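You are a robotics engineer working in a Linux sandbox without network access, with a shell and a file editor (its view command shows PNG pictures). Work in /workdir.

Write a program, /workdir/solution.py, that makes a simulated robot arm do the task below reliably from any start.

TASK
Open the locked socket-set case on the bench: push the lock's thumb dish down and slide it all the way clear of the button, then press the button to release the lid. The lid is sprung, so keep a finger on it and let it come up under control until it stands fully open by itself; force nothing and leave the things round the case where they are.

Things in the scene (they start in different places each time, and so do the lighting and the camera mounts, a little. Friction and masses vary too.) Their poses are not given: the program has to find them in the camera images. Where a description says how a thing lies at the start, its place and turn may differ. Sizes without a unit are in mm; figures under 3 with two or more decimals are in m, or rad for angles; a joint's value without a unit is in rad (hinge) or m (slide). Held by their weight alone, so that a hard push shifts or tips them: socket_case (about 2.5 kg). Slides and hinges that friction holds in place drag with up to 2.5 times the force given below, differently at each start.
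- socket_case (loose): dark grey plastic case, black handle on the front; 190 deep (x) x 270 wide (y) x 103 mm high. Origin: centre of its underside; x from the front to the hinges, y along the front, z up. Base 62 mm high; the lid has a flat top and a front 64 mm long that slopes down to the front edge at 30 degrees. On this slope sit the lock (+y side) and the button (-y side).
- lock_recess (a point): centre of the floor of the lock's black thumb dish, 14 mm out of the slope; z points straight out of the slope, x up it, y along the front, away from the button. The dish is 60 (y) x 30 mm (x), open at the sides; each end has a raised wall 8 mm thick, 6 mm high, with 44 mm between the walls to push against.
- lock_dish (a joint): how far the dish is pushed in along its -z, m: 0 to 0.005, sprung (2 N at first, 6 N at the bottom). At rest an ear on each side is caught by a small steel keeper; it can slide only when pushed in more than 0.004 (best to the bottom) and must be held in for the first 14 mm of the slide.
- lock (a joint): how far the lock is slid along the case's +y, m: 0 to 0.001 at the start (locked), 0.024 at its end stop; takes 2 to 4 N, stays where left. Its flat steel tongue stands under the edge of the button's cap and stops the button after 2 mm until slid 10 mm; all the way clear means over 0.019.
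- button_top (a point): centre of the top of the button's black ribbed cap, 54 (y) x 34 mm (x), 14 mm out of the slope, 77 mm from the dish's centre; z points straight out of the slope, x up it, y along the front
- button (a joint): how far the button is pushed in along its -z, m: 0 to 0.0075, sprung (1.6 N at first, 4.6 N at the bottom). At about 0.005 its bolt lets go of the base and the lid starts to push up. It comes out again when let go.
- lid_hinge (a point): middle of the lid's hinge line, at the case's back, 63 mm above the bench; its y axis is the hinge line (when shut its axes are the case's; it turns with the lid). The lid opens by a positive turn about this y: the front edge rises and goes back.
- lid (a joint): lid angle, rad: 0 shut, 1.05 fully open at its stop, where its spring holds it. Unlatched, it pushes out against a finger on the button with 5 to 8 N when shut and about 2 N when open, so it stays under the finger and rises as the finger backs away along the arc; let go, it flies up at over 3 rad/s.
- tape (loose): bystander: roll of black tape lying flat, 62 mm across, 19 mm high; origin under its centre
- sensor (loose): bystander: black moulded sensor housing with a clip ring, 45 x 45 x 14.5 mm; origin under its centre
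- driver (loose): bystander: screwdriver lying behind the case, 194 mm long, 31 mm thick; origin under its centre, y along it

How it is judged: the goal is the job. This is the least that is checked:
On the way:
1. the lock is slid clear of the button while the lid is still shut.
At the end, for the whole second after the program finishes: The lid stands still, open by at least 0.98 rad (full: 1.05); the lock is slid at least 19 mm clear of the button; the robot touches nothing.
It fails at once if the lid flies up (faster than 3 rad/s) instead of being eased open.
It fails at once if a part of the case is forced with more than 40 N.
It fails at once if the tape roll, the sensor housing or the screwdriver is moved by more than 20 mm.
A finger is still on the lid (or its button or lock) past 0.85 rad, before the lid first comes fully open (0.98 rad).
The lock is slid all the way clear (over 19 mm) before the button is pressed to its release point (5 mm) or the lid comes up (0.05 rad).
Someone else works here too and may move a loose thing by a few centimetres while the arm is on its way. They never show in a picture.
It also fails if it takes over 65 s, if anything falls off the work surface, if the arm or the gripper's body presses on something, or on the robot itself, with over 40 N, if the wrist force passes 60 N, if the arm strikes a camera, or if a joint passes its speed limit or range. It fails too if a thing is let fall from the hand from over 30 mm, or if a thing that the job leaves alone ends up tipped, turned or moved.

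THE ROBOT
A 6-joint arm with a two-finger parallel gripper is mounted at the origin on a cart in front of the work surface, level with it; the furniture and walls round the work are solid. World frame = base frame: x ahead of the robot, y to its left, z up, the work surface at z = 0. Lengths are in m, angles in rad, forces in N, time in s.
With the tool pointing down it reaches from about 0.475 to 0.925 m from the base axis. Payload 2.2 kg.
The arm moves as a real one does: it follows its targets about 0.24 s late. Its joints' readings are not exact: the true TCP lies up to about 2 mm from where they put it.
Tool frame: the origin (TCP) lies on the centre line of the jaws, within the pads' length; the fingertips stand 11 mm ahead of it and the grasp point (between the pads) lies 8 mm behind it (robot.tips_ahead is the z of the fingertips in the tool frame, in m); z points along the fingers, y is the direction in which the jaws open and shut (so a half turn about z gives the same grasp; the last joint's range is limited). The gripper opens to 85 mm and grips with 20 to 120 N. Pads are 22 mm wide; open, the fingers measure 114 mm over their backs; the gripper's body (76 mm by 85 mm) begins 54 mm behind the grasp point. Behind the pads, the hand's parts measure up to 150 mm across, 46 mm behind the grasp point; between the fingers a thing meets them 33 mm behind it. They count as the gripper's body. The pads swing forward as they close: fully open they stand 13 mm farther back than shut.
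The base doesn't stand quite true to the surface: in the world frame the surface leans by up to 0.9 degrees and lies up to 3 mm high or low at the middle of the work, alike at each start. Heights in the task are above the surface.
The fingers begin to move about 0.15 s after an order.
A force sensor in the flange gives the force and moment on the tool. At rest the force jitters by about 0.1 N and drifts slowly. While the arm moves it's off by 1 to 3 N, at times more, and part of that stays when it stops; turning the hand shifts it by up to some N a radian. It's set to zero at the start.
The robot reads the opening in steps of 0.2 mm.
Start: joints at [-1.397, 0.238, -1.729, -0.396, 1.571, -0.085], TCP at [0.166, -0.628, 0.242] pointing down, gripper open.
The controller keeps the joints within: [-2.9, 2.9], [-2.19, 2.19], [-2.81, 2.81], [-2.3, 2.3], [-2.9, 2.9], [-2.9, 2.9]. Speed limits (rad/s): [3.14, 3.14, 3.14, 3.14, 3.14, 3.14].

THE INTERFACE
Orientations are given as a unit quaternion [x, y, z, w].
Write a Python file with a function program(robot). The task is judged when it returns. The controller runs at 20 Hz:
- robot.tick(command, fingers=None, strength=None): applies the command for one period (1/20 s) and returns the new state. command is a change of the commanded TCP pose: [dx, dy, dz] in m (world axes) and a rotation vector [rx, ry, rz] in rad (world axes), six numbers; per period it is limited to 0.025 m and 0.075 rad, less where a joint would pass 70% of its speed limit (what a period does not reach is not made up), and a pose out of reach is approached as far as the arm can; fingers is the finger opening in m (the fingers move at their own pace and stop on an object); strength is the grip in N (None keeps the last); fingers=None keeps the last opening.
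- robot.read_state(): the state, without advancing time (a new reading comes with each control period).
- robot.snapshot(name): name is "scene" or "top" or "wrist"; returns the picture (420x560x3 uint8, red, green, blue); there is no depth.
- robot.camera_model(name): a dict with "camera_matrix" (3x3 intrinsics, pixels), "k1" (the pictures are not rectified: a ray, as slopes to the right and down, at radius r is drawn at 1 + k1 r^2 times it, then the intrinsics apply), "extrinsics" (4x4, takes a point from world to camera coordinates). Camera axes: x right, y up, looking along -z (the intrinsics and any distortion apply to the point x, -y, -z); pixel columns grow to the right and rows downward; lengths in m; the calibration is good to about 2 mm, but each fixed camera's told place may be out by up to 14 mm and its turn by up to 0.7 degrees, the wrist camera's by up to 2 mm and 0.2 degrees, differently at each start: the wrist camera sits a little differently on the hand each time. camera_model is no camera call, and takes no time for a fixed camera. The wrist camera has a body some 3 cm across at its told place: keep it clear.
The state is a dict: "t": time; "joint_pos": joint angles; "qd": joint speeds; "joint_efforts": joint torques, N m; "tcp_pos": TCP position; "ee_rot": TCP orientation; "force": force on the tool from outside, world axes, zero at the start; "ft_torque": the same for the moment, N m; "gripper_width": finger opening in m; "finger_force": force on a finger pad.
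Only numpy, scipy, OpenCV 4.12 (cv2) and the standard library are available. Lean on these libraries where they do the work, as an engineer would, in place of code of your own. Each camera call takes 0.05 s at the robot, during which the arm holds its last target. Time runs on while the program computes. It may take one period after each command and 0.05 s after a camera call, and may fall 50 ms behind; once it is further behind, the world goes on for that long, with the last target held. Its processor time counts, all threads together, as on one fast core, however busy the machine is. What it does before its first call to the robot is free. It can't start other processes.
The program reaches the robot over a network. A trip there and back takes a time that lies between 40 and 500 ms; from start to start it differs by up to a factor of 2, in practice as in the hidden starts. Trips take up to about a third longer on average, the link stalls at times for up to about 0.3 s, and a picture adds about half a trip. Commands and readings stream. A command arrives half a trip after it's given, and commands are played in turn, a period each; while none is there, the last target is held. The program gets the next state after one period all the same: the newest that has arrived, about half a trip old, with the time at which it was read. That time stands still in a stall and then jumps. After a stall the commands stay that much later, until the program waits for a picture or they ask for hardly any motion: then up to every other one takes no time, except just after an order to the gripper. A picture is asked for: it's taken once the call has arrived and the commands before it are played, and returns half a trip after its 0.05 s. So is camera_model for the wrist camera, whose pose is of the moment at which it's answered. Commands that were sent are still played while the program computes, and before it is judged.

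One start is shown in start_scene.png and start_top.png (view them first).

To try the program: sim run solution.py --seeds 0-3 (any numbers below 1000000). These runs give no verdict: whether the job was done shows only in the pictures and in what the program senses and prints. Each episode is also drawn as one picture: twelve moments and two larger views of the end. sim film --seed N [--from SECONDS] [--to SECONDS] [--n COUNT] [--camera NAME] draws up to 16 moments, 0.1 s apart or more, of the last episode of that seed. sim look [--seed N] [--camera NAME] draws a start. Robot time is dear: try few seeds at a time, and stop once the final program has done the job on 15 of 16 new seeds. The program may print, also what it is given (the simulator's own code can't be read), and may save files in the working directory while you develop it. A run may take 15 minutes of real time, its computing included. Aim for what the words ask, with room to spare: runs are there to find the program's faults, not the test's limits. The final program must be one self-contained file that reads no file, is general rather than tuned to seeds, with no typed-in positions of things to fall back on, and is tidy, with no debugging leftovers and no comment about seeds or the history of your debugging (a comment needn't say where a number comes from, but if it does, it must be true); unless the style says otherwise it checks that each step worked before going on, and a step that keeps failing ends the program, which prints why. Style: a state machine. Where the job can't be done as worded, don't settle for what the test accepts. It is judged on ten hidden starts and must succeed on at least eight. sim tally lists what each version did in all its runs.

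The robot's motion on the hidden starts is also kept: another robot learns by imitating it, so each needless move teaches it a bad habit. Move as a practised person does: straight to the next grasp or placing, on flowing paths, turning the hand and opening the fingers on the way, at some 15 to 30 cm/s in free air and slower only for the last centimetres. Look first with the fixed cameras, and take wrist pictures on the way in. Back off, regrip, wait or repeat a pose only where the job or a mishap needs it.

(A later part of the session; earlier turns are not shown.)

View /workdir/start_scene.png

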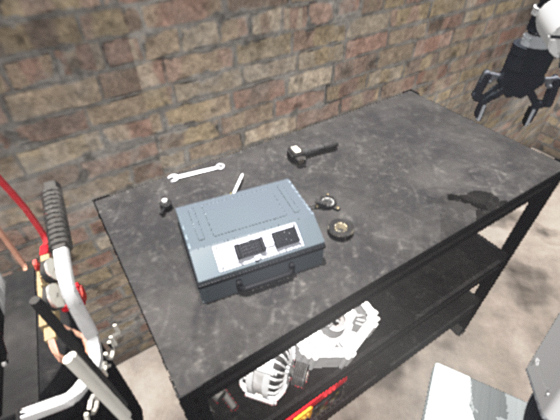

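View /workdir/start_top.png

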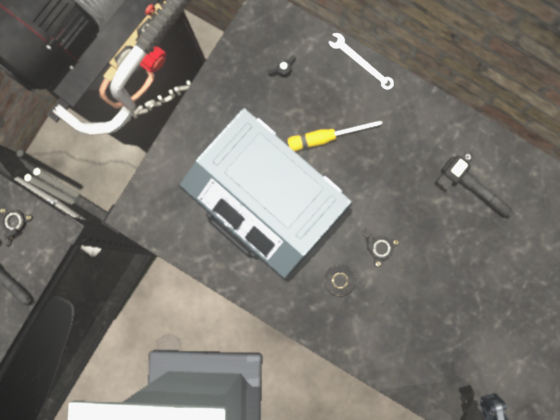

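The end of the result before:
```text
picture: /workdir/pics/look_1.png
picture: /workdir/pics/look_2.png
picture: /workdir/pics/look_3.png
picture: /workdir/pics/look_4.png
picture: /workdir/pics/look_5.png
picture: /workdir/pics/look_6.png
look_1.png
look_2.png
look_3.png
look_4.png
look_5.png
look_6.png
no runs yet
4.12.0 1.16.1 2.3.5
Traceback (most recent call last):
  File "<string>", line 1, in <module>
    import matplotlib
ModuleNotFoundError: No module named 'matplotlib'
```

```bash
cd /workdir; python3 -c "
import cv2,numpy as np
im=[cv2.imread(f'pics/look_{i}.png') for i in range(1,7)]
print(im[0].shape)
"
```

View /workdir/pics/look_1.png

```text
(420, 560, 3)
```

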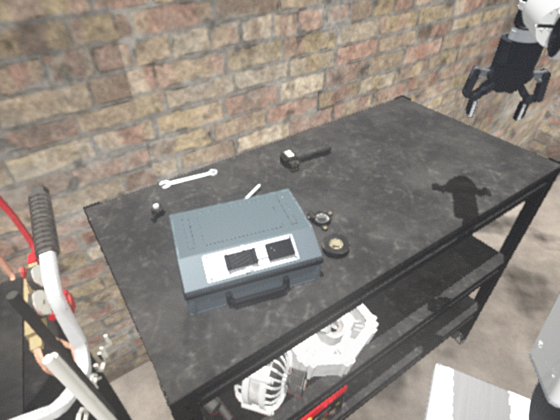

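```bash
cd /workdir; for s in 0 1 2 3 4 5 6 7 8 9 10 11; do sim look --seed $s --camera top; done >/dev/null; ls pics; python3 -c "
import cv2,numpy as np
im=[cv2.imread(f'pics/look_{i}.png') for i in range(7,19)]
cv2.imwrite('m.png',np.vstack([np.hstack(im[i:i+3]) for i in range(0,12,3)]))
"
mkdir -p d; cat > cap.py <<'E'
import numpy as np, pickle,time
def program(robot):
    np.set_printoptions(precision=4,suppress=True)
    print(robot.read_state(), robot.tips_ahead, [a for a in dir(robot) if a[0]!='_'])
    D={}
    for c in ['top','scene','wrist']:
        D[c]=(robot.snapshot(c),robot.camera_model(c)); print(c,D[c][1],robot.read_state()['t'])
        print(np.linalg.inv(D[c][1]['extrinsics']))
    D['s']=robot.read_state()
    pickle.dump(D,open('d/cap0.pkl','wb'))
E
sim run cap.py --seeds 0
```

View /workdir/m.png

```text
look_1.png
look_10.png
look_11.png
look_12.png
look_13.png
look_14.png
look_15.png
look_16.png
look_17.png
look_18.png
look_2.png
look_3.png
look_4.png
look_5.png
look_6.png
look_7.png
look_8.png
look_9.png
seed 0: ran (1.77 s)
  peaks (forces smoothed over 0.04 s; joint_speed as a share of its limit): {'wrist_N': 0.03, 'joint_speed': 0.0}
  printed:
    {'t': 0.0, 'joint_pos': array([-1.4004,  0.2378, -1.7341, -0.3907,  1.5702, -0.085 ]), 'qd': array([ 0.0022, -0.0017, -0.0036, -0.002 , -0.003 ,  0.0001]), 'joint_efforts': array([  0.1985, -29.8075,  17.0323,  -3.7186,   0.0649,   0.002 ]), 'tcp_pos': array([ 0.1635, -0.6259,  0.2384]), 'ee_rot': array([ 0.7914, -0.6113, -0.004 , -0.0033]), 'force': array([0., 0., 0.]), 'ft_torque': array([-0.    , -0.0006,  0.0004]), 'finger_force': 0.0, 'gripper_width': 0.085511} 0.011 ['Unreachable', 'camera_model', 'read_state', 'snapshot', 'tick', 'tips_ahead']
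    top {'camera_matrix': array([[701.7077,   0.    , 297.9977],
           [  0.    , 701.7077, 211.7111],
           [  0.    ,   0.    ,   1.    ]]), 'k1': -0.14251576958502907, 'extrinsics': array([[-0.003 , -1.    ,  0.003 , -0.2802],
           [ 0.996 , -0.0027,  0.089 , -0.573 ],
           [-0.089 ,  0.0033,  0.996 , -1.3525],
           [ 0.    ,  0.    ,  0.    ,  1.    ]])} 0.1167
    [[-0.003   0.996  -0.089   0.4496]
     [-1.     -0.0027  0.0033 -0.2773]
     [ 0.003   0.089   0.996   1.399 ]
     [ 0.      0.      0.      1.    ]]
    scene {'camera_matrix': array([[378.1676,   0.    , 273.3276],
           [  0.    , 378.1676, 210.1037],
           [  0.    ,   0.    ,   1.    ]]), 'k1': 0.01788852516172917, 'extrinsics': array([[-0.898 , -0.4399, -0.0103,  0.335 ],
           [ 0.281 , -0.5915,  0.7558, -0.3988],
           [-0.3386,  0.6758,  0.6547, -0.5001],
           [ 0.    ,  0.    ,  0.    ,  1.    ]])} 0.25
    [[-0.898   0.281  -0.3386  0.2436]
     [-0.4399 -0.5915  0.6758  0.2494]
     [-0.0103  0.7558  0.6547  0.6323]
     [ 0.      0.      0.      1.    ]]
    wrist {'camera_matrix': array([[432.4128,   0.    , 277.1194],
           [  0.    , 432.4128, 211.6527],
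           [  0.    ,   0.    ,   1.    ]]), 'k1': -0.12057470741788888, 'extrinsics': array([[-0.9675, -0.253 , -0.0002, -0.0169],
           [ 0.2429, -0.9287, -0.2804, -0.5856],
           [ 0.0707, -0.2713,  0.9599, -0.5564],
           [ 0.    ,  0.    ,  0.    ,  1.    ]])} 0.45
    [[-0.9675  0.2429  0.0707  0.1652]
     [-0.253  -0.9287 -0.2713 -0.6991]
     [-0.0002 -0.2804  0.9599  0.3699]
     [ 0.      0.      0.      1.    ]]
1 run
```

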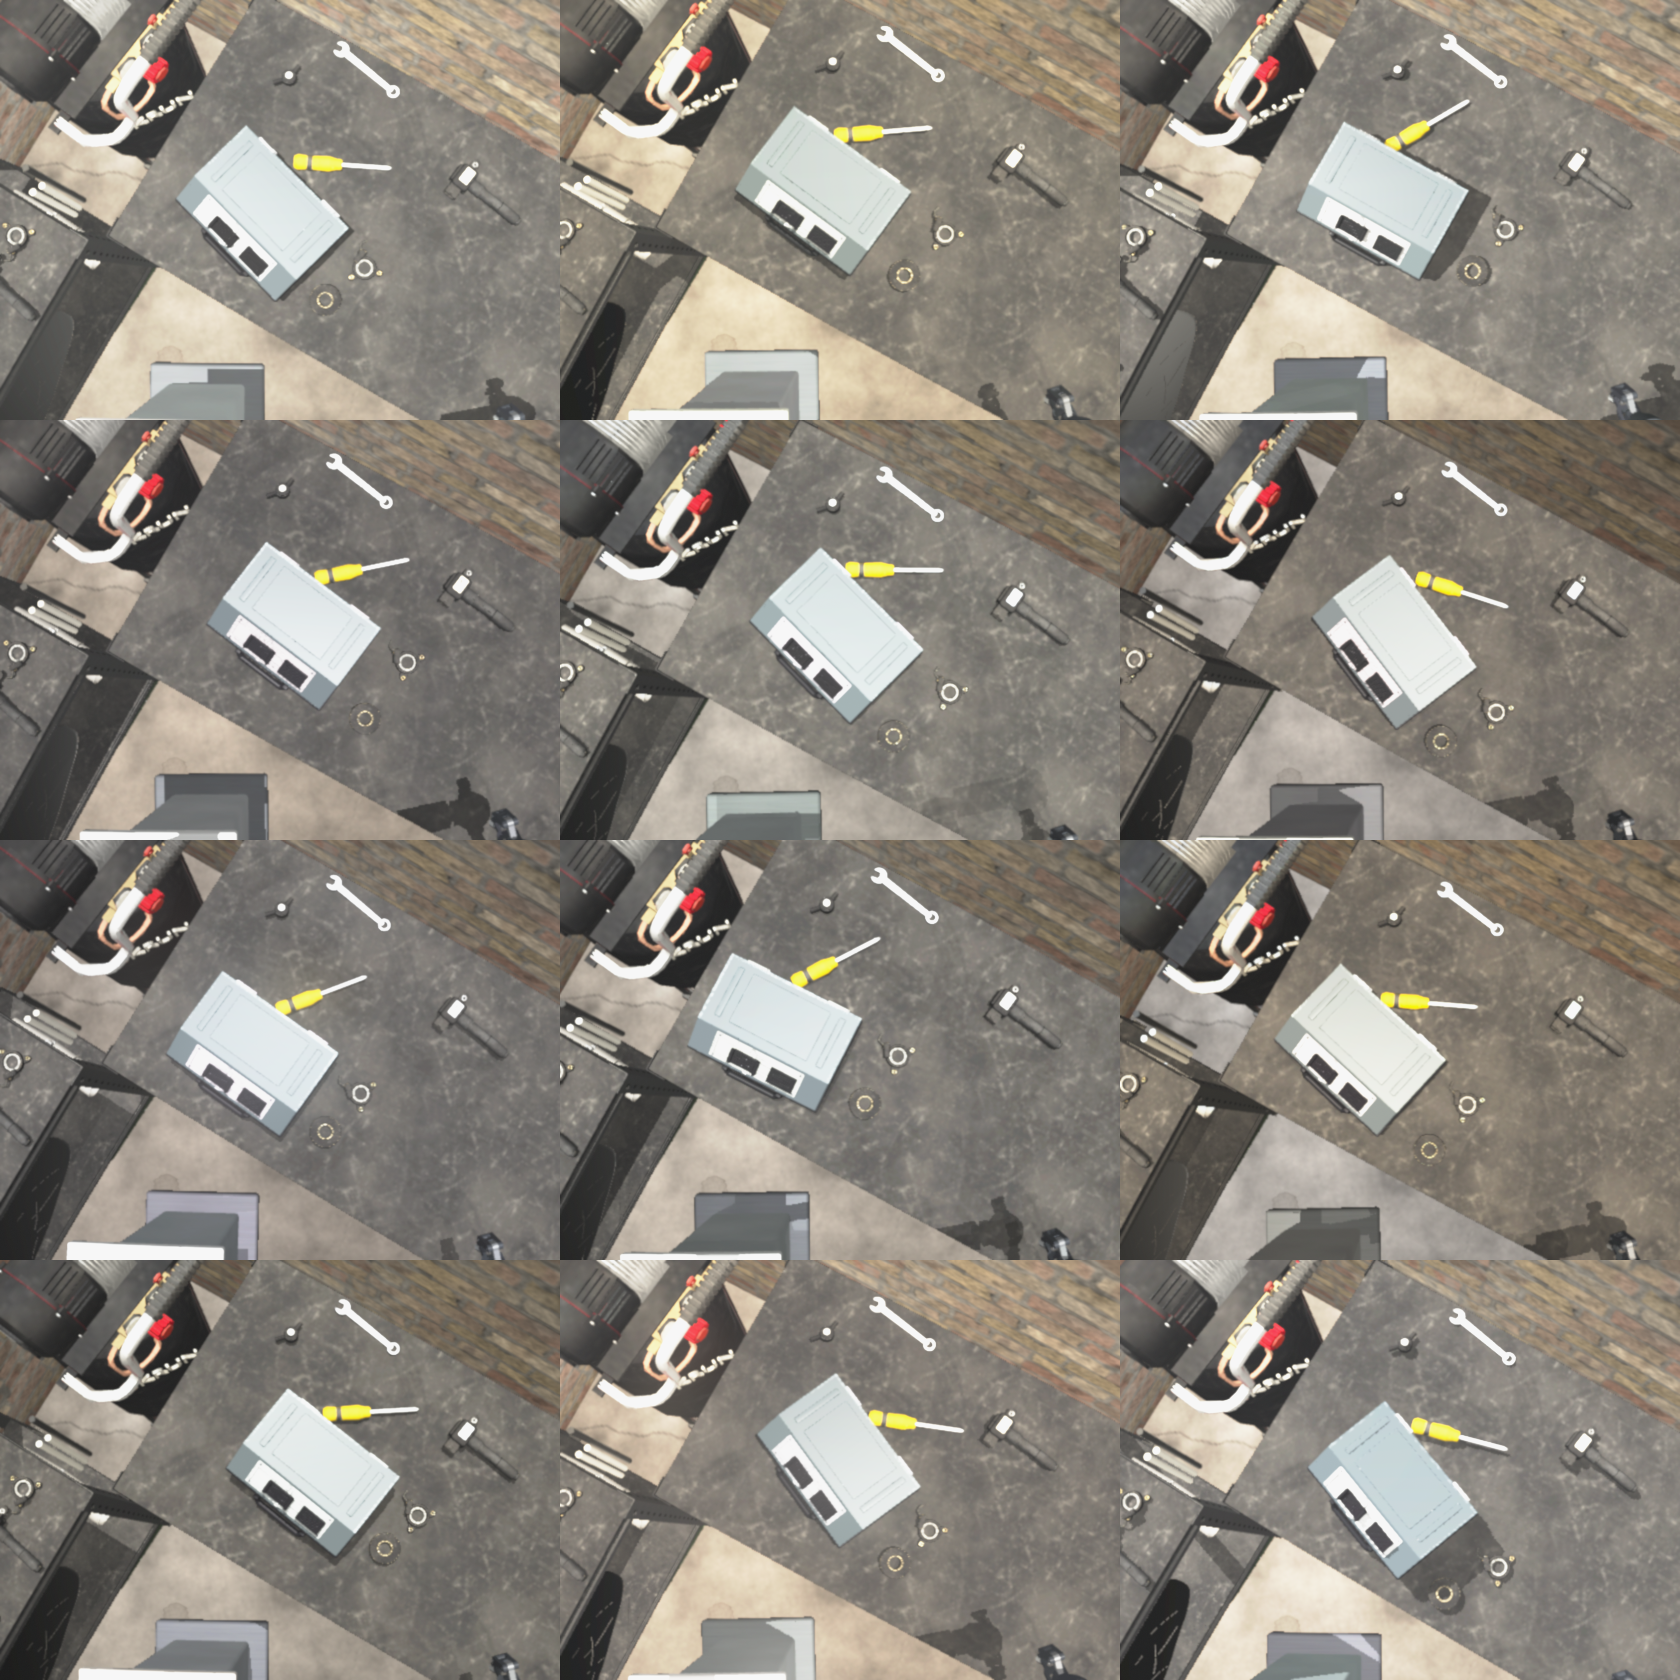

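```bash
cd /workdir; python3 -c "
import cv2,numpy as np,pickle
D=pickle.load(open('d/cap0.pkl','rb'))
a=cv2.resize(D['top'][0][110:310,165:365,::-1],None,fx=4,fy=4,interpolation=cv2.INTER_CUBIC)
b=cv2.resize(D['scene'][0][150:350,150:350,::-1],None,fx=4,fy=4,interpolation=cv2.INTER_CUBIC)
c=np.zeros((420,1600,3),np.uint8);c[:,:560]=D['wrist'][0][...,::-1]
cv2.imwrite('m.png',np.vstack([np.hstack([a,b]),c]))
from scipy.spatial.transform import Rotation as R
s=D['s'];T=np.eye(4);T[:3,:3]=R.from_quat(s['ee_rot']).as_matrix();T[:3,3]=s['tcp_pos']
np.set_printoptions(precision=4,suppress=True)
print(T);print(np.linalg.inv(T)@np.linalg.inv(D['wrist'][1]['extrinsics']))
"
```

View /workdir/m.png

```text
[[ 0.2526 -0.9676 -0.0023  0.1635]
 [-0.9675 -0.2526  0.01   -0.6259]
 [-0.0103 -0.0003 -0.9999  0.2384]
 [ 0.      0.      0.      1.    ]]
[[ 0.0004  0.9627  0.2705  0.0698]
 [ 1.     -0.0003 -0.0002  0.0168]
 [-0.0001  0.2705 -0.9627 -0.1322]
 [ 0.      0.      0.      1.    ]]
```

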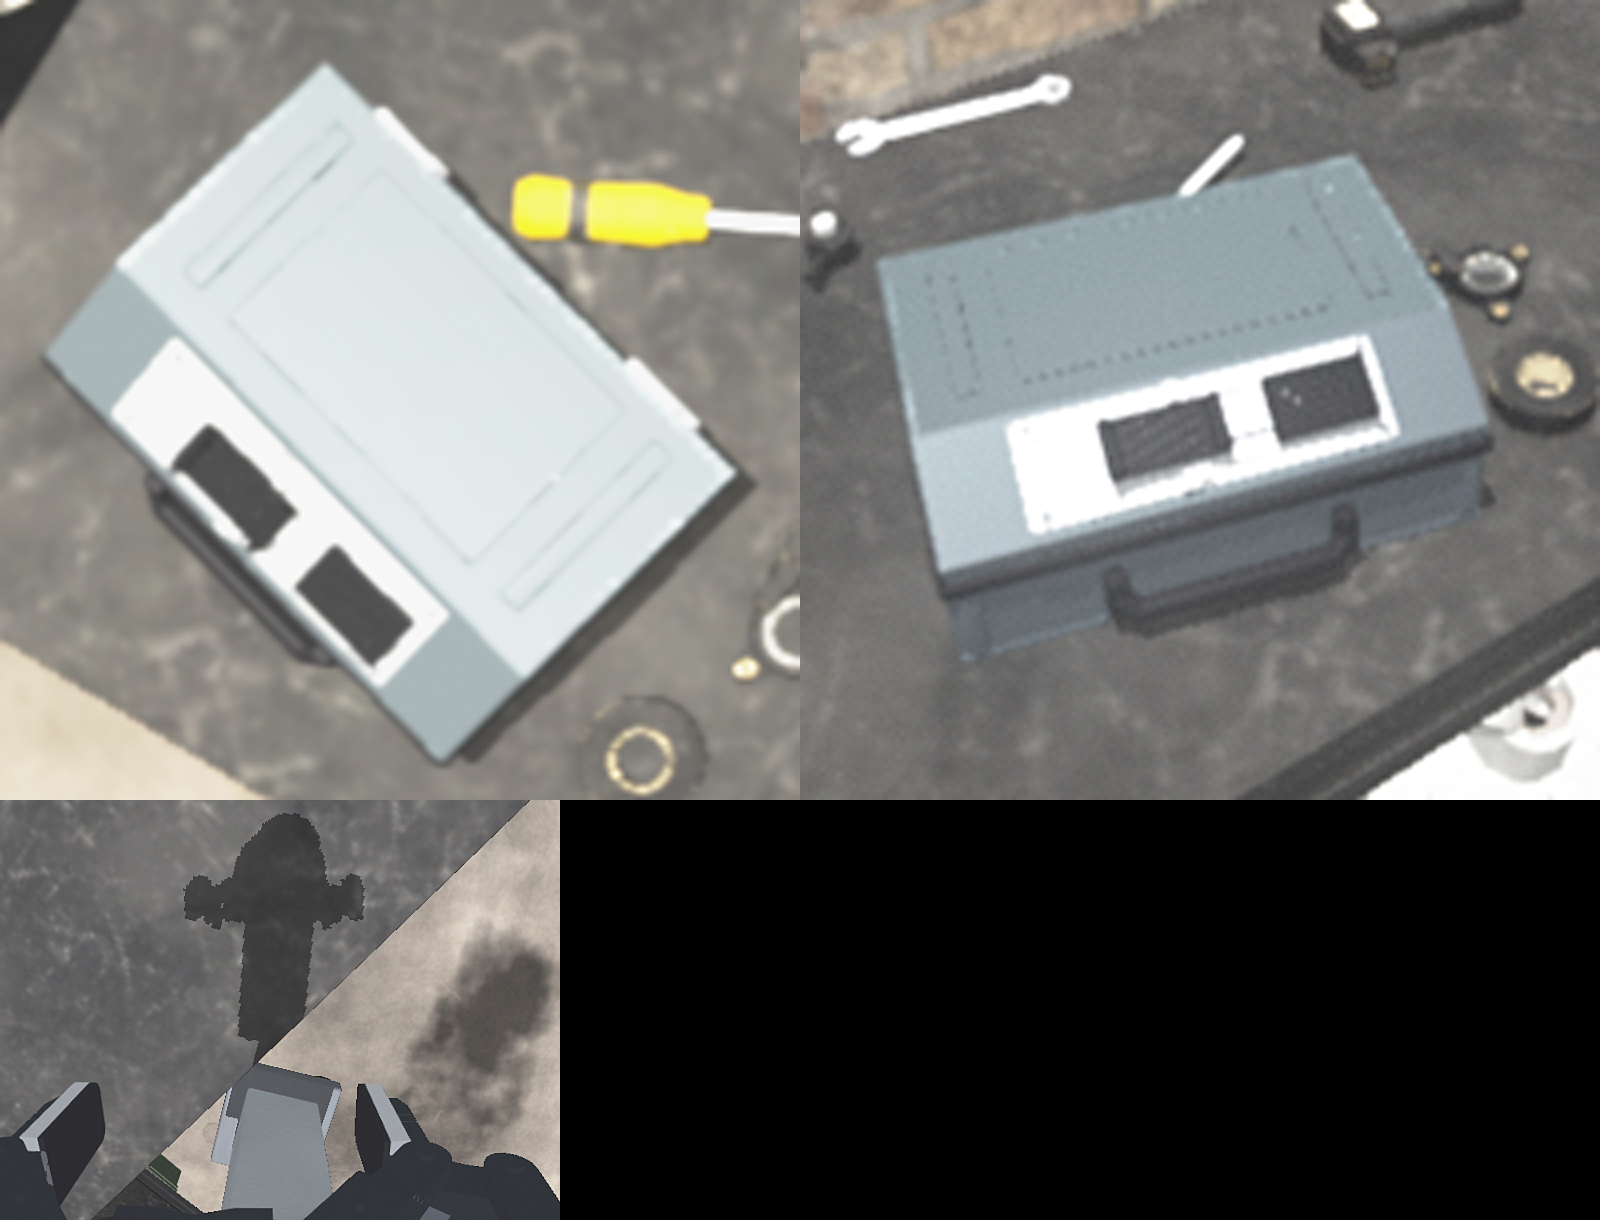

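```bash
cd /workdir; cat > lib0.py <<'E'
import numpy as np, cv2, pickle, time
from scipy.spatial.transform import Rotation as Rot
def project(cam,P):
    E=cam['extrinsics']; c=P@E[:3,:3].T+E[:3,3]
    s=np.stack([c[...,0],-c[...,1]],-1)/-c[...,2:]
    s=s*(1+cam['k1']*(s**2).sum(-1,keepdims=True)); K=cam['camera_matrix']
    return s*[K[0,0],K[1,1]]+K[:2,2]
def pose(R,p):
    T=np.eye(4);T[:3,:3]=R;T[:3,3]=p;return T
def coarse(img,cam):
    cell=.005
    xs=np.arange(.25,1.0,cell);ys=np.arange(-.7,.4,cell)
    G=np.stack(np.broadcast_arrays(xs[None,:],ys[:,None],.097),-1)
    uv=project(cam,G).astype(np.float32)
    g=cv2.remap(cv2.cvtColor(img,cv2.COLOR_RGB2GRAY),uv,None,cv2.INTER_LINEAR).astype(np.float32)
    k=np.arange(-36,37)*cell;X,Y=np.meshgrid(k,k);best=(-1,)
    for a in np.radians(np.arange(-90,91,4)):
        x=X*np.cos(a)+Y*np.sin(a);y=-X*np.sin(a)+Y*np.cos(a)
        t=np.full(X.shape,.3,np.float32)
        t[(abs(x)<.095)&(abs(y)<.135)]=.8
        for yc in(.02,-.057): t[(abs(x+.074)<.015)&(abs(y-yc)<.028)]=0.1
        _,m,_,l=cv2.minMaxLoc(cv2.matchTemplate(g,t,cv2.TM_CCOEFF_NORMED))
        if m>best[0]:best=(m,xs[l[0]+36],ys[l[1]+36],a)
    return best
E
python3 -c "
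from lib0 import *
D=pickle.load(open('d/cap0.pkl','rb'));cam=D['top'][1]
for i in range(7,19):
    t=time.time();b=coarse(cv2.imread(f'pics/look_{i}.png')[...,::-1],cam);print(np.round(b,3),np.degrees(b[3]),time.time()-t)
img=D['top'][0];m,x,y,a=coarse(img,cam)
T=pose(Rot.from_euler('z',a).as_matrix(),[x,y,0])
S=T@pose(Rot.from_euler('y',-30,degrees=True).as_matrix(),[-.0673,0,.087])
out=[]
for c in ['top','scene']:
  u=np.arange(.06,-.06,-.0003);v=np.arange(.16,-.16,-.0003)
  G=np.stack(np.broadcast_arrays(u[:,None],v[None,:],0.),-1)@S[:3,:3].T+S[:3,3]
  out.append(cv2.remap(D[c][0],project(D[c][1],G).astype(np.float32),None,cv2.INTER_CUBIC))
cv2.imwrite('m.png',np.vstack(out)[...,::-1])
"
```

View /workdir/m.png

```text
[ 0.806  0.57  -0.21  -0.803] -46.0 0.08718752861022949
[ 0.826  0.61  -0.215 -0.663] -38.0 0.06123948097229004
[ 0.798  0.59  -0.21  -0.524] -29.999999999999996 0.06380248069763184
[ 0.871  0.58  -0.27  -0.663] -38.0 0.0636301040649414
[ 0.872  0.565 -0.24  -0.803] -46.0 0.07569694519042969
[ 0.839  0.55  -0.235 -0.942] -54.0 0.06525683403015137
[ 0.82   0.57  -0.195 -0.663] -38.0 0.06243085861206055
[ 0.791  0.61  -0.12  -0.454] -26.0 0.08449339866638184
[ 0.835  0.575 -0.17  -0.733] -42.0 0.0885927677154541
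[ 0.859  0.57  -0.305 -0.663] -38.0 0.060019493103027344
[ 0.857  0.595 -0.245 -0.942] -54.0 0.05913543701171875
[ 0.735  0.54  -0.23  -0.873] -50.0 0.06029248237609863
```

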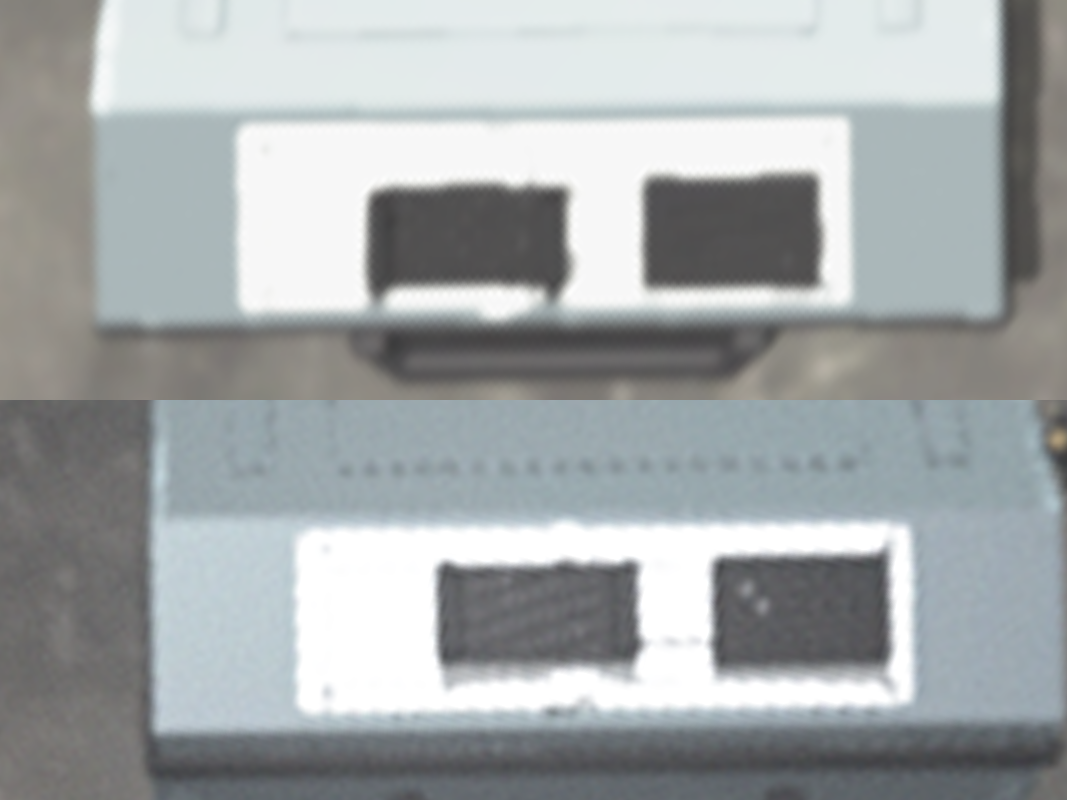

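```bash
cd /workdir; cat lib0.py > ex1.py; cat >> ex1.py <<'E'
def program(robot):
    np.set_printoptions(precision=4,suppress=True)
    s=robot.read_state(); C=pose(Rot.from_quat(s['ee_rot']).as_matrix(),s['tcp_pos']); log=[]; pics=[]
    def step(T,f=None):
        nonlocal C
        s=robot.tick(np.r_[T[:3,3]-C[:3,3],Rot.from_matrix(T[:3,:3]@C[:3,:3].T).as_rotvec()],f); C=T.copy(); log.append((C,s))
    def go(T,d,f=None,hold=0):
        A=C.copy(); rv=Rot.from_matrix(T[:3,:3]@A[:3,:3].T).as_rotvec(); n=int(d*20)
        for i in range(1,n+1):
            u=i/n;u=u*u*(3-2*u)
            step(pose(Rot.from_rotvec(rv*u).as_matrix()@A[:3,:3],A[:3,3]+u*(T[:3,3]-A[:3,3])),f)
        for i in range(hold): step(T)
    def pic():
        im=robot.snapshot('wrist'); s=robot.read_state(); cam=robot.camera_model('wrist'); pics.append((im,cam,s,robot.read_state()))
        print(s['t'],s['joint_pos'],s['tcp_pos']-C[:3,3],Rot.from_matrix(Rot.from_quat(s['ee_rot']).as_matrix()@C[:3,:3].T).as_rotvec(),s['force'])
    cam=robot.camera_model('top'); img=robot.snapshot('top'); m,x,y,a=coarse(img,cam)
    T=pose(Rot.from_euler('z',a).as_matrix(),[x,y,0])
    S=T@pose(Rot.from_euler('y',-30,degrees=True).as_matrix(),[-.0673,0,.087])
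    def tool(p,tilt=0): return S@pose(Rot.from_euler('y',tilt,degrees=True).as_matrix()@np.diag([1.,-1,-1]),p)
    go(tool([0,.017,.14],30),3,0.,12);pic()
    go(tool([0,.017,.085],15),1.2,0.,12);pic()
    go(tool([0,.017,.085],0),1.,0.,12);pic()
    go(tool([0,-.02,.05],0),1.,0.,12);pic()
    go(tool([-.05,-.02,.12],0),1.,0.,12);pic()
    pickle.dump(dict(log=log,pics=pics,T=T,top=(img,cam)),open('d/ex1.pkl','wb'))
E
sim run ex1.py --seeds 0; python3 -c "
from lib0 import *
D=pickle.load(open('d/ex1.pkl','rb'))
p=[cv2.resize(x[0],None,fx=1.5,fy=1.5) for x in D['pics']]
cv2.imwrite('m.png',np.vstack([np.hstack(p[:2]),np.hstack(p[2:4]),np.hstack([p[4],p[4]*0])])[...,::-1])"
```

View /workdir/m.png

```text
seed 0: ran (12.64 s)
  peaks (forces smoothed over 0.04 s; joint_speed as a share of its limit): {'wrist_N': 1.28, 'joint_speed': 0.21}
  printed:
    3.8583 [-0.3137 -0.1005 -2.1833 -0.521   1.5658  0.4861] [ 0.0028 -0.0026  0.0039] [-0.0075 -0.007   0.0031] [-4.611  -0.5173 -0.2289]
    5.8583 [-0.2843  0.058  -2.3544 -1.0794  1.437   0.4992] [ 0.0029 -0.0024  0.0041] [-0.0083 -0.0066  0.0032] [-3.5265 -0.2558 -1.6859]
    7.6583 [-0.2237  0.1952 -2.467  -1.5508  1.2883  0.5097] [ 0.0029 -0.0025  0.004 ] [-0.0086 -0.0059  0.0025] [-2.6201 -1.0951 -3.7488]
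    9.4583 [-0.3198  0.3137 -2.4933 -1.7185  1.3316  0.4211] [ 0.0028 -0.0027  0.004 ] [-0.0089 -0.0059  0.0023] [-3.0963 -1.1355 -3.1743]
    11.2583 [-0.2158  0.0234 -2.6493 -1.5595  1.2854  0.5155] [ 0.003  -0.0019  0.0038] [-0.0088 -0.0057  0.0041] [-3.0491 -1.6175 -3.9239]
seed 0 drawn, picture: /workdir/pics/film_2_0.png
1 run
```

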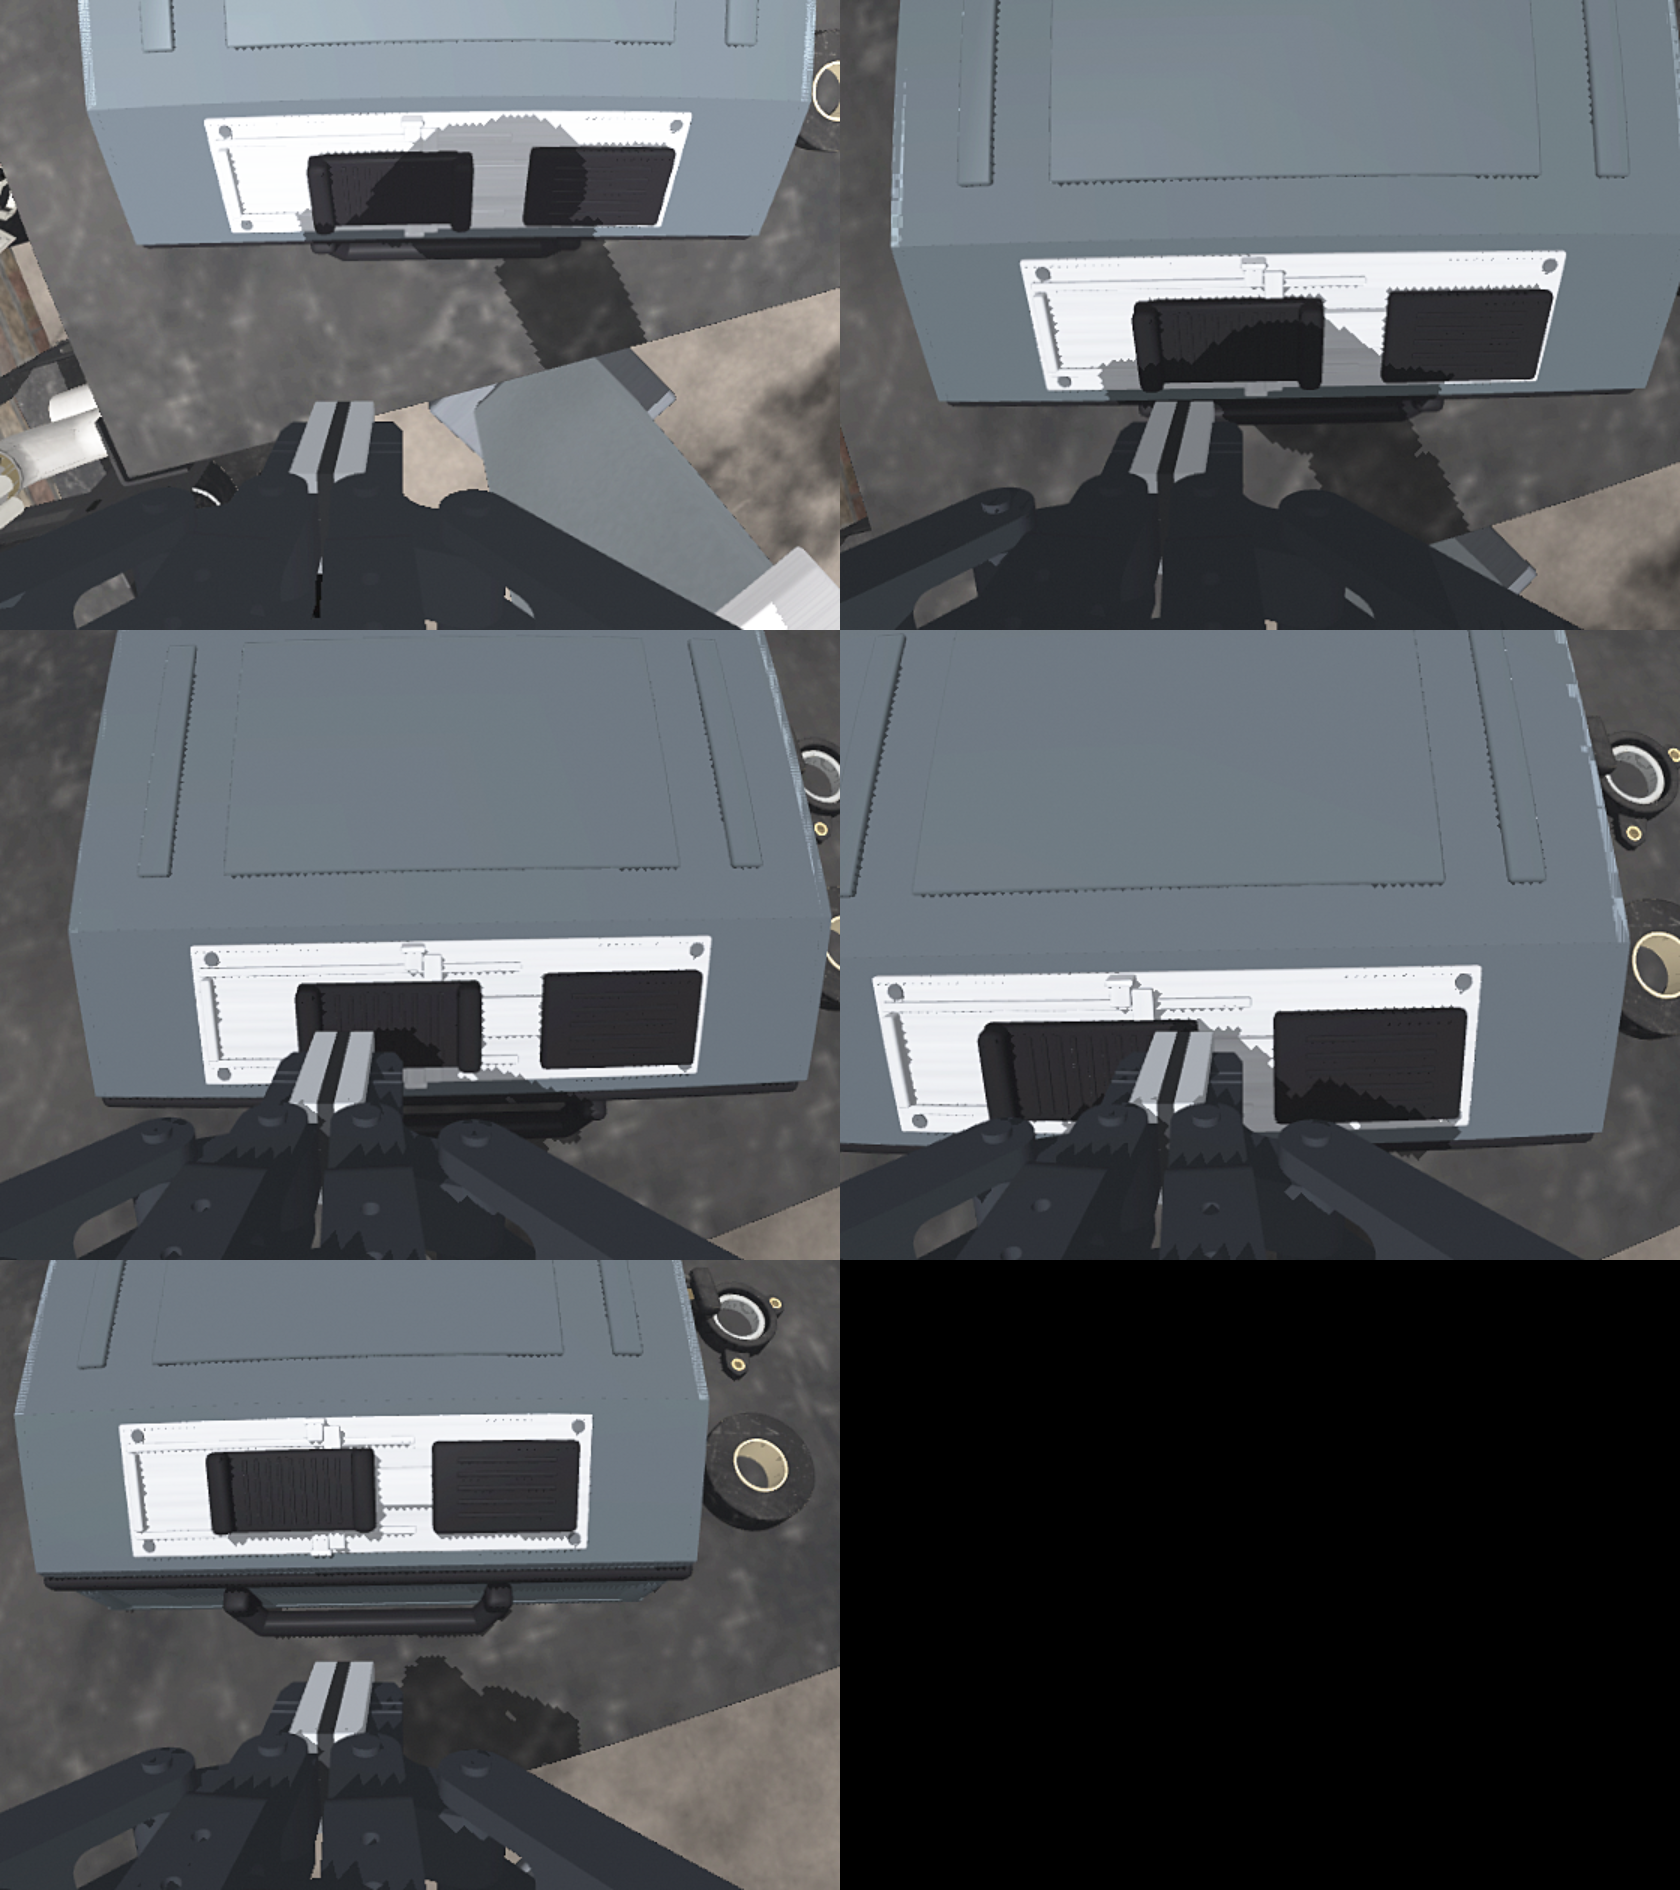

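```bash
cd /workdir; cat > an1.py <<'E'
from lib0 import *
np.set_printoptions(precision=2,suppress=True,linewidth=200)
D=pickle.load(open('d/ex1.pkl','rb'))
for i,(C,s) in enumerate(D['log']):
    if i<12 or i%3==0: print(i,round(s['t'],3),C[:3,3]*1e3,(s['tcp_pos']-C[:3,3])*1e3,s['force'],s['ft_torque'])
for im,cam,s,s2 in D['pics']:
    T=pose(Rot.from_quat(s['ee_rot']).as_matrix(),s['tcp_pos']);H=np.linalg.inv(T)@np.linalg.inv(cam['extrinsics']);print(s['t'],s2['t'],H[:3,3]*1e3,Rot.from_matrix(H[:3,:3]).as_rotvec()*1e3,s['gripper_width'])
from scipy.optimize import least_squares
Q=np.array([s['joint_pos'] for _,s in D['log']]);P=np.array([s['tcp_pos'] for _,s in D['log']]);Rr=Rot.from_quat([s['ee_rot'] for _,s in D['log']])
def fk(p,Q):
    R=Rot.from_euler('z',Q[:,0]);pos=np.array([0,0,p[0]])+0*P[:len(Q)]
    R=R*Rot.from_euler('y',Q[:,1]);pos=pos+R.apply([0,0,p[1]])
    R=R*Rot.from_euler('y',-Q[:,2]);pos=pos+R.apply([p[6],0,p[2]])
    R=R*Rot.from_euler('y',Q[:,3]);pos=pos+R.apply([0,p[3],p[4]])
    R=R*Rot.from_euler('z',Q[:,4]);pos=pos+R.apply([0,-p[5],0])
    return pos,R
r=least_squares(lambda p:(fk(p,Q)[0]-P).ravel(),[.1,.4,.4,.05,.1,.3,0]);print(r.x*1e3,abs(r.fun).max())
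print((fk(r.x,Q)[1].inv()*Rr)[::60].as_matrix()[:,:,2])
E
python3 an1.py
```

View /workdir/pics/film_2_0.png

```text
0 0.167 [ 163.79 -625.51  238.41] [-0.24 -0.4  -0.02] [0.17 0.02 0.09] [-0.  0. -0.]
1 0.217 [ 164.57 -624.23  238.34] [-1.03 -1.7   0.12] [-0.05  0.06 -0.01] [-0.01 -0.    0.  ]
2 0.267 [ 165.86 -622.13  238.22] [-2.31 -3.8   0.26] [-0.03 -0.24 -0.09] [-0.  0. -0.]
3 0.317 [ 167.64 -619.23  238.05] [-4.1  -6.67  0.49] [-0.11 -0.28  0.03] [-0.    0.   -0.01]
4 0.367 [ 169.88 -615.58  237.84] [ -6.38 -10.31   1.09] [-0.34 -0.18 -0.23] [-0.01  0.    0.  ]
5 0.417 [ 172.57 -611.2   237.59] [ -9.03 -14.78   2.34] [-0.52 -0.33 -0.41] [-0.02 -0.01 -0.  ]
6 0.467 [ 175.7  -606.12  237.3 ] [-10.98 -19.37   3.7 ] [-0.82 -0.41 -0.3 ] [-0.02  0.04 -0.  ]
7 0.517 [ 179.23 -600.36  236.97] [-12.78 -23.52   4.48] [-0.3  -0.45 -0.59] [-0.02  0.03 -0.  ]
8 0.567 [ 183.16 -593.96  236.6 ] [-14.7  -27.48   4.9 ] [-0.55 -0.19 -1.15] [-0.01  0.04 -0.  ]
9 0.617 [ 187.47 -586.94  236.2 ] [-16.59 -31.3    5.21] [-0.83 -0.47 -0.26] [-0.02  0.03 -0.01]
10 0.667 [ 192.14 -579.34  235.76] [-18.41 -35.02   5.54] [-0.88 -0.1   0.18] [-0.02  0.03 -0.  ]
11 0.717 [ 197.15 -571.18  235.29] [-20.21 -38.59   5.86] [-1.08 -0.64 -0.39] [-0.02  0.02  0.  ]
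12 0.767 [ 202.48 -562.5   234.8 ] [-21.99 -42.05   6.14] [-1.94 -0.67  0.84] [-0.01  0.03  0.01]
15 0.917 [ 220.23 -533.59  233.14] [-27.12 -51.5    6.87] [-0.85 -0.75 -1.03] [-0.02  0.04 -0.01]
18 1.067 [ 240.25 -500.99  231.27] [-31.7  -59.55   7.52] [-1.13  0.67 -0.04] [-0.02  0.04 -0.01]
21 1.217 [ 262.05 -465.49  229.23] [-35.47 -66.16   8.  ] [-0.17  0.03 -0.97] [-0.01  0.05 -0.  ]
24 1.367 [ 285.14 -427.89  227.08] [-38.31 -71.27   8.48] [-1.69  1.69 -0.88] [-0.    0.05 -0.01]
27 1.517 [ 309.04 -388.97  224.85] [-40.23 -74.82   8.72] [-1.26  0.68 -0.28] [0.   0.07 0.01]
30 1.667 [ 333.27 -349.53  222.58] [-41.26 -76.88   8.9 ] [-1.32 -0.6  -0.08] [0.01 0.09 0.  ]
33 1.817 [ 357.33 -310.34  220.34] [-41.46 -77.41   8.87] [-2.24  0.14 -1.04] [0.01 0.07 0.01]
36 1.967 [ 380.74 -272.22  218.15] [-40.76 -76.45   8.76] [-1.4  -0.87 -0.41] [0.02 0.08 0.01]
39 2.117 [ 403.03 -235.93  216.07] [-39.23 -73.93   8.59] [-3.45 -0.38  0.69] [-0.    0.1  -0.01]
42 2.267 [ 423.69 -202.28  214.14] [-36.82 -69.79   8.29] [-3.25  0.29  0.58] [0.01 0.12 0.  ]
45 2.417 [ 442.26 -172.05  212.41] [-33.39 -63.54   8.44] [-2.93 -0.04 -0.62] [0.01 0.1  0.01]
48 2.567 [ 458.23 -146.03  210.92] [-28.92 -53.89   8.1 ] [-3.11 -0.49  0.49] [0.01 0.11 0.01]
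51 2.717 [ 471.14 -125.01  209.71] [-25.21 -43.49   5.53] [-3.43  1.35 -1.34] [0.01 0.14 0.02]
54 2.867 [ 480.49 -109.79  208.84] [-19.37 -32.83   5.09] [-3.88 -0.88  0.1 ] [0.   0.13 0.02]
57 3.017 [ 485.8  -101.14  208.34] [-12.8  -21.2    4.45] [-4.49 -1.37  0.52] [0.03 0.14 0.01]
60 3.167 [486.85 -99.43 208.24] [ -4.79 -10.77   4.28] [-4.34 -0.15 -0.86] [0.02 0.14 0.01]
63 3.317 [486.85 -99.43 208.24] [ 0.17 -4.82  3.95] [-4.   -0.85 -0.39] [0.01 0.15 0.02]
66 3.467 [486.85 -99.43 208.24] [ 1.97 -3.12  3.83] [-4.8  -0.11 -0.37] [0.   0.15 0.02]
69 3.617 [486.85 -99.43 208.24] [ 2.53 -2.73  3.82] [-4.71 -0.26 -0.36] [-0.01  0.16  0.02]
72 3.967 [486.95 -99.53 208.  ] [ 2.72 -2.42  4.15] [-4.6  -0.44 -0.55] [0.   0.17 0.02]
75 4.117 [ 488.27 -100.89  204.72] [ 1.56 -1.07  7.53] [-4.41 -0.7  -0.45] [0.   0.16 0.01]
78 4.267 [ 490.78 -103.49  198.45] [ 1.42  0.42 15.04] [-3.74 -0.66  0.21] [0.   0.14 0.01]
81 4.417 [ 494.04 -106.87  190.33] [-0.86  2.42 18.45] [-4.53  0.37 -0.26] [0.02 0.18 0.02]
84 4.567 [ 497.59 -110.55  181.46] [-1.88  3.53 20.88] [-3.63 -0.02 -0.63] [0.04 0.18 0.02]
87 4.717 [ 501.   -114.08  172.96] [-2.    3.79 21.36] [-4.14 -0.39 -0.39] [0.06 0.2  0.01]
90 4.867 [ 503.81 -116.99  165.95] [-1.38  3.18 19.73] [-3.94 -0.7  -0.79] [0.08 0.23 0.  ]
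93 5.017 [ 505.58 -118.82  161.55] [ 0.01  1.78 16.09] [-3.74 -0.64 -1.4 ] [0.11 0.25 0.  ]
96 5.167 [ 505.96 -119.21  160.61] [ 1.98 -0.42 10.59] [-4.52 -1.59 -1.86] [ 0.1   0.27 -0.01]
99 5.317 [ 505.96 -119.21  160.61] [ 3.17 -1.88  6.76] [-3.63 -0.41 -2.31] [ 0.13  0.28 -0.01]
102 5.467 [ 505.96 -119.21  160.61] [ 3.22 -2.34  5.08] [-3.87 -0.38 -1.58] [ 0.12  0.28 -0.01]
105 5.617 [ 505.96 -119.21  160.61] [ 3.1  -2.44  4.46] [-3.91 -0.36 -1.38] [ 0.12  0.28 -0.02]
108 5.967 [ 505.96 -119.21  160.61] [ 2.9  -2.43  4.01] [-3.62 -0.77 -1.52] [ 0.12  0.27 -0.02]
111 6.117 [ 505.96 -119.21  160.61] [ 2.88 -2.45  3.99] [-3.58 -0.44 -1.91] [ 0.14  0.27 -0.02]
114 6.267 [ 505.96 -119.21  160.61] [ 2.92 -2.81  4.1 ] [-3.7  -0.95 -2.  ] [ 0.13  0.28 -0.02]
117 6.417 [ 505.96 -119.21  160.61] [ 2.69 -4.04  3.94] [-3.95 -0.31 -2.32] [ 0.14  0.29 -0.02]
120 6.567 [ 505.96 -119.21  160.61] [ 2.44 -5.72  3.79] [-3.9  -1.01 -2.75] [ 0.18  0.31 -0.02]
123 6.717 [ 505.96 -119.21  160.61] [ 2.57 -5.78  3.6 ] [-3.2  -0.83 -2.51] [ 0.21  0.33 -0.02]
126 6.867 [ 505.96 -119.21  160.61] [ 2.52 -5.68  3.46] [-3.32 -0.46 -2.79] [ 0.23  0.37 -0.03]
129 7.017 [ 505.96 -119.21  160.61] [ 2.33 -5.59  3.45] [-3.24 -1.03 -3.43] [ 0.25  0.38 -0.05]
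132 7.167 [ 505.96 -119.21  160.61] [ 2.21 -5.24  3.56] [-2.94 -0.73 -2.8 ] [ 0.25  0.38 -0.05]
135 7.317 [ 505.96 -119.21  160.61] [ 2.52 -4.    3.88] [-2.79 -1.41 -3.67] [ 0.25  0.4  -0.05]
138 7.467 [ 505.96 -119.21  160.61] [ 2.76 -3.03  4.  ] [-2.82 -1.76 -3.74] [ 0.25  0.39 -0.06]
141 7.817 [ 505.55 -120.28  159.76] [ 3.26 -1.28  4.77] [-2.57 -0.97 -3.73] [ 0.25  0.39 -0.05]
144 7.967 [ 503.7  -125.19  155.88] [5.12 3.63 8.52] [-2.77 -1.37 -3.69] [ 0.24  0.39 -0.05]
147 8.117 [ 500.87 -132.69  149.94] [ 7.57 10.82 12.69] [-3.05 -0.94 -3.13] [ 0.25  0.38 -0.04]
150 8.267 [ 497.64 -141.21  143.19] [ 9.03 14.73 15.32] [-2.91 -0.69 -3.35] [ 0.26  0.4  -0.04]
153 8.417 [ 494.62 -149.23  136.85] [ 9.01 14.01 15.86] [-3.24 -0.89 -3.05] [ 0.25  0.4  -0.05]
156 8.567 [ 492.37 -155.17  132.14] [ 7.98 10.95 14.2 ] [-2.54 -0.95 -3.74] [ 0.26  0.4  -0.05]
159 8.717 [ 491.5 -157.5  130.3] [ 5.64  4.63 10.25] [-2.64 -1.09 -2.83] [ 0.26  0.38 -0.04]
162 8.867 [ 491.5 -157.5  130.3] [ 3.24 -1.8   6.26] [-3.14 -0.55 -3.79] [ 0.28  0.38 -0.04]
165 9.017 [ 491.5 -157.5  130.3] [ 2.77 -2.9   4.67] [-3.17 -1.07 -3.14] [ 0.26  0.4  -0.05]
168 9.167 [ 491.5 -157.5  130.3] [ 2.8  -2.78  4.2 ] [-3.18 -1.18 -3.25] [ 0.25  0.4  -0.05]
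171 9.317 [ 491.5 -157.5  130.3] [ 2.8  -2.73  4.07] [-3.18 -1.25 -3.35] [ 0.25  0.4  -0.05]
174 9.667 [ 488.19 -154.08  132.47] [ 6.06 -6.11  1.78] [-3.48 -1.47 -3.18] [ 0.24  0.39 -0.05]
177 9.817 [ 479.75 -145.33  138.  ] [ 13.32 -13.71  -4.19] [-2.48 -1.41 -3.86] [ 0.24  0.38 -0.05]
180 9.967 [ 468.37 -133.55  145.45] [ 20.22 -20.62  -8.34] [-3.72 -1.69 -4.61] [ 0.22  0.39 -0.07]
183 10.117 [ 456.25 -121.    153.38] [ 24.12 -24.3  -10.13] [-1.64 -1.58 -4.5 ] [ 0.25  0.38 -0.04]
186 10.267 [ 445.6  -109.97  160.36] [ 24.2  -24.02  -9.61] [-3.38 -1.63 -4.31] [ 0.23  0.4  -0.07]
189 10.417 [ 438.63 -102.75  164.93] [ 20.03 -19.54  -6.63] [-3.01 -1.17 -3.16] [ 0.24  0.4  -0.06]
192 10.567 [ 437.1  -101.17  165.92] [ 12.19 -10.47  -1.33] [-2.96 -2.03 -3.49] [ 0.25  0.4  -0.06]
195 10.717 [ 437.1  -101.17  165.92] [ 6.64 -3.08  2.31] [-3.03 -1.73 -2.65] [ 0.24  0.39 -0.07]
198 10.867 [ 437.1  -101.17  165.92] [ 4.15 -1.85  3.4 ] [-3.06 -1.43 -3.51] [ 0.24  0.4  -0.05]
201 11.017 [ 437.1  -101.17  165.92] [ 3.32 -1.8   3.69] [-2.6  -1.27 -3.99] [ 0.26  0.39 -0.05]
3.8583 3.9167 [  69.82   16.75 -132.15] [2075.31 2074.31  285.85] 0.0
5.8583 5.9167 [  69.81   16.81 -132.13] [2075.25 2074.38  285.8 ] 0.0
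7.6583 7.7167 [  69.79   16.75 -132.16] [2075.42 2074.3   285.81] 0.0
9.4583 9.5167 [  69.83   16.83 -132.11] [2075.15 2074.42  285.87] 0.0
11.2583 11.3167 [  69.87   16.9  -132.15] [2074.98 2074.62  285.79] 0.0
[229.1  394.22 392.73  55.13 192.44 218.53  -0.  ] 7.014422376272478e-11
[[-0. -1.  0.]
 [ 0. -1.  0.]
 [-0. -1. -0.]
 [-0. -1.  0.]]
```

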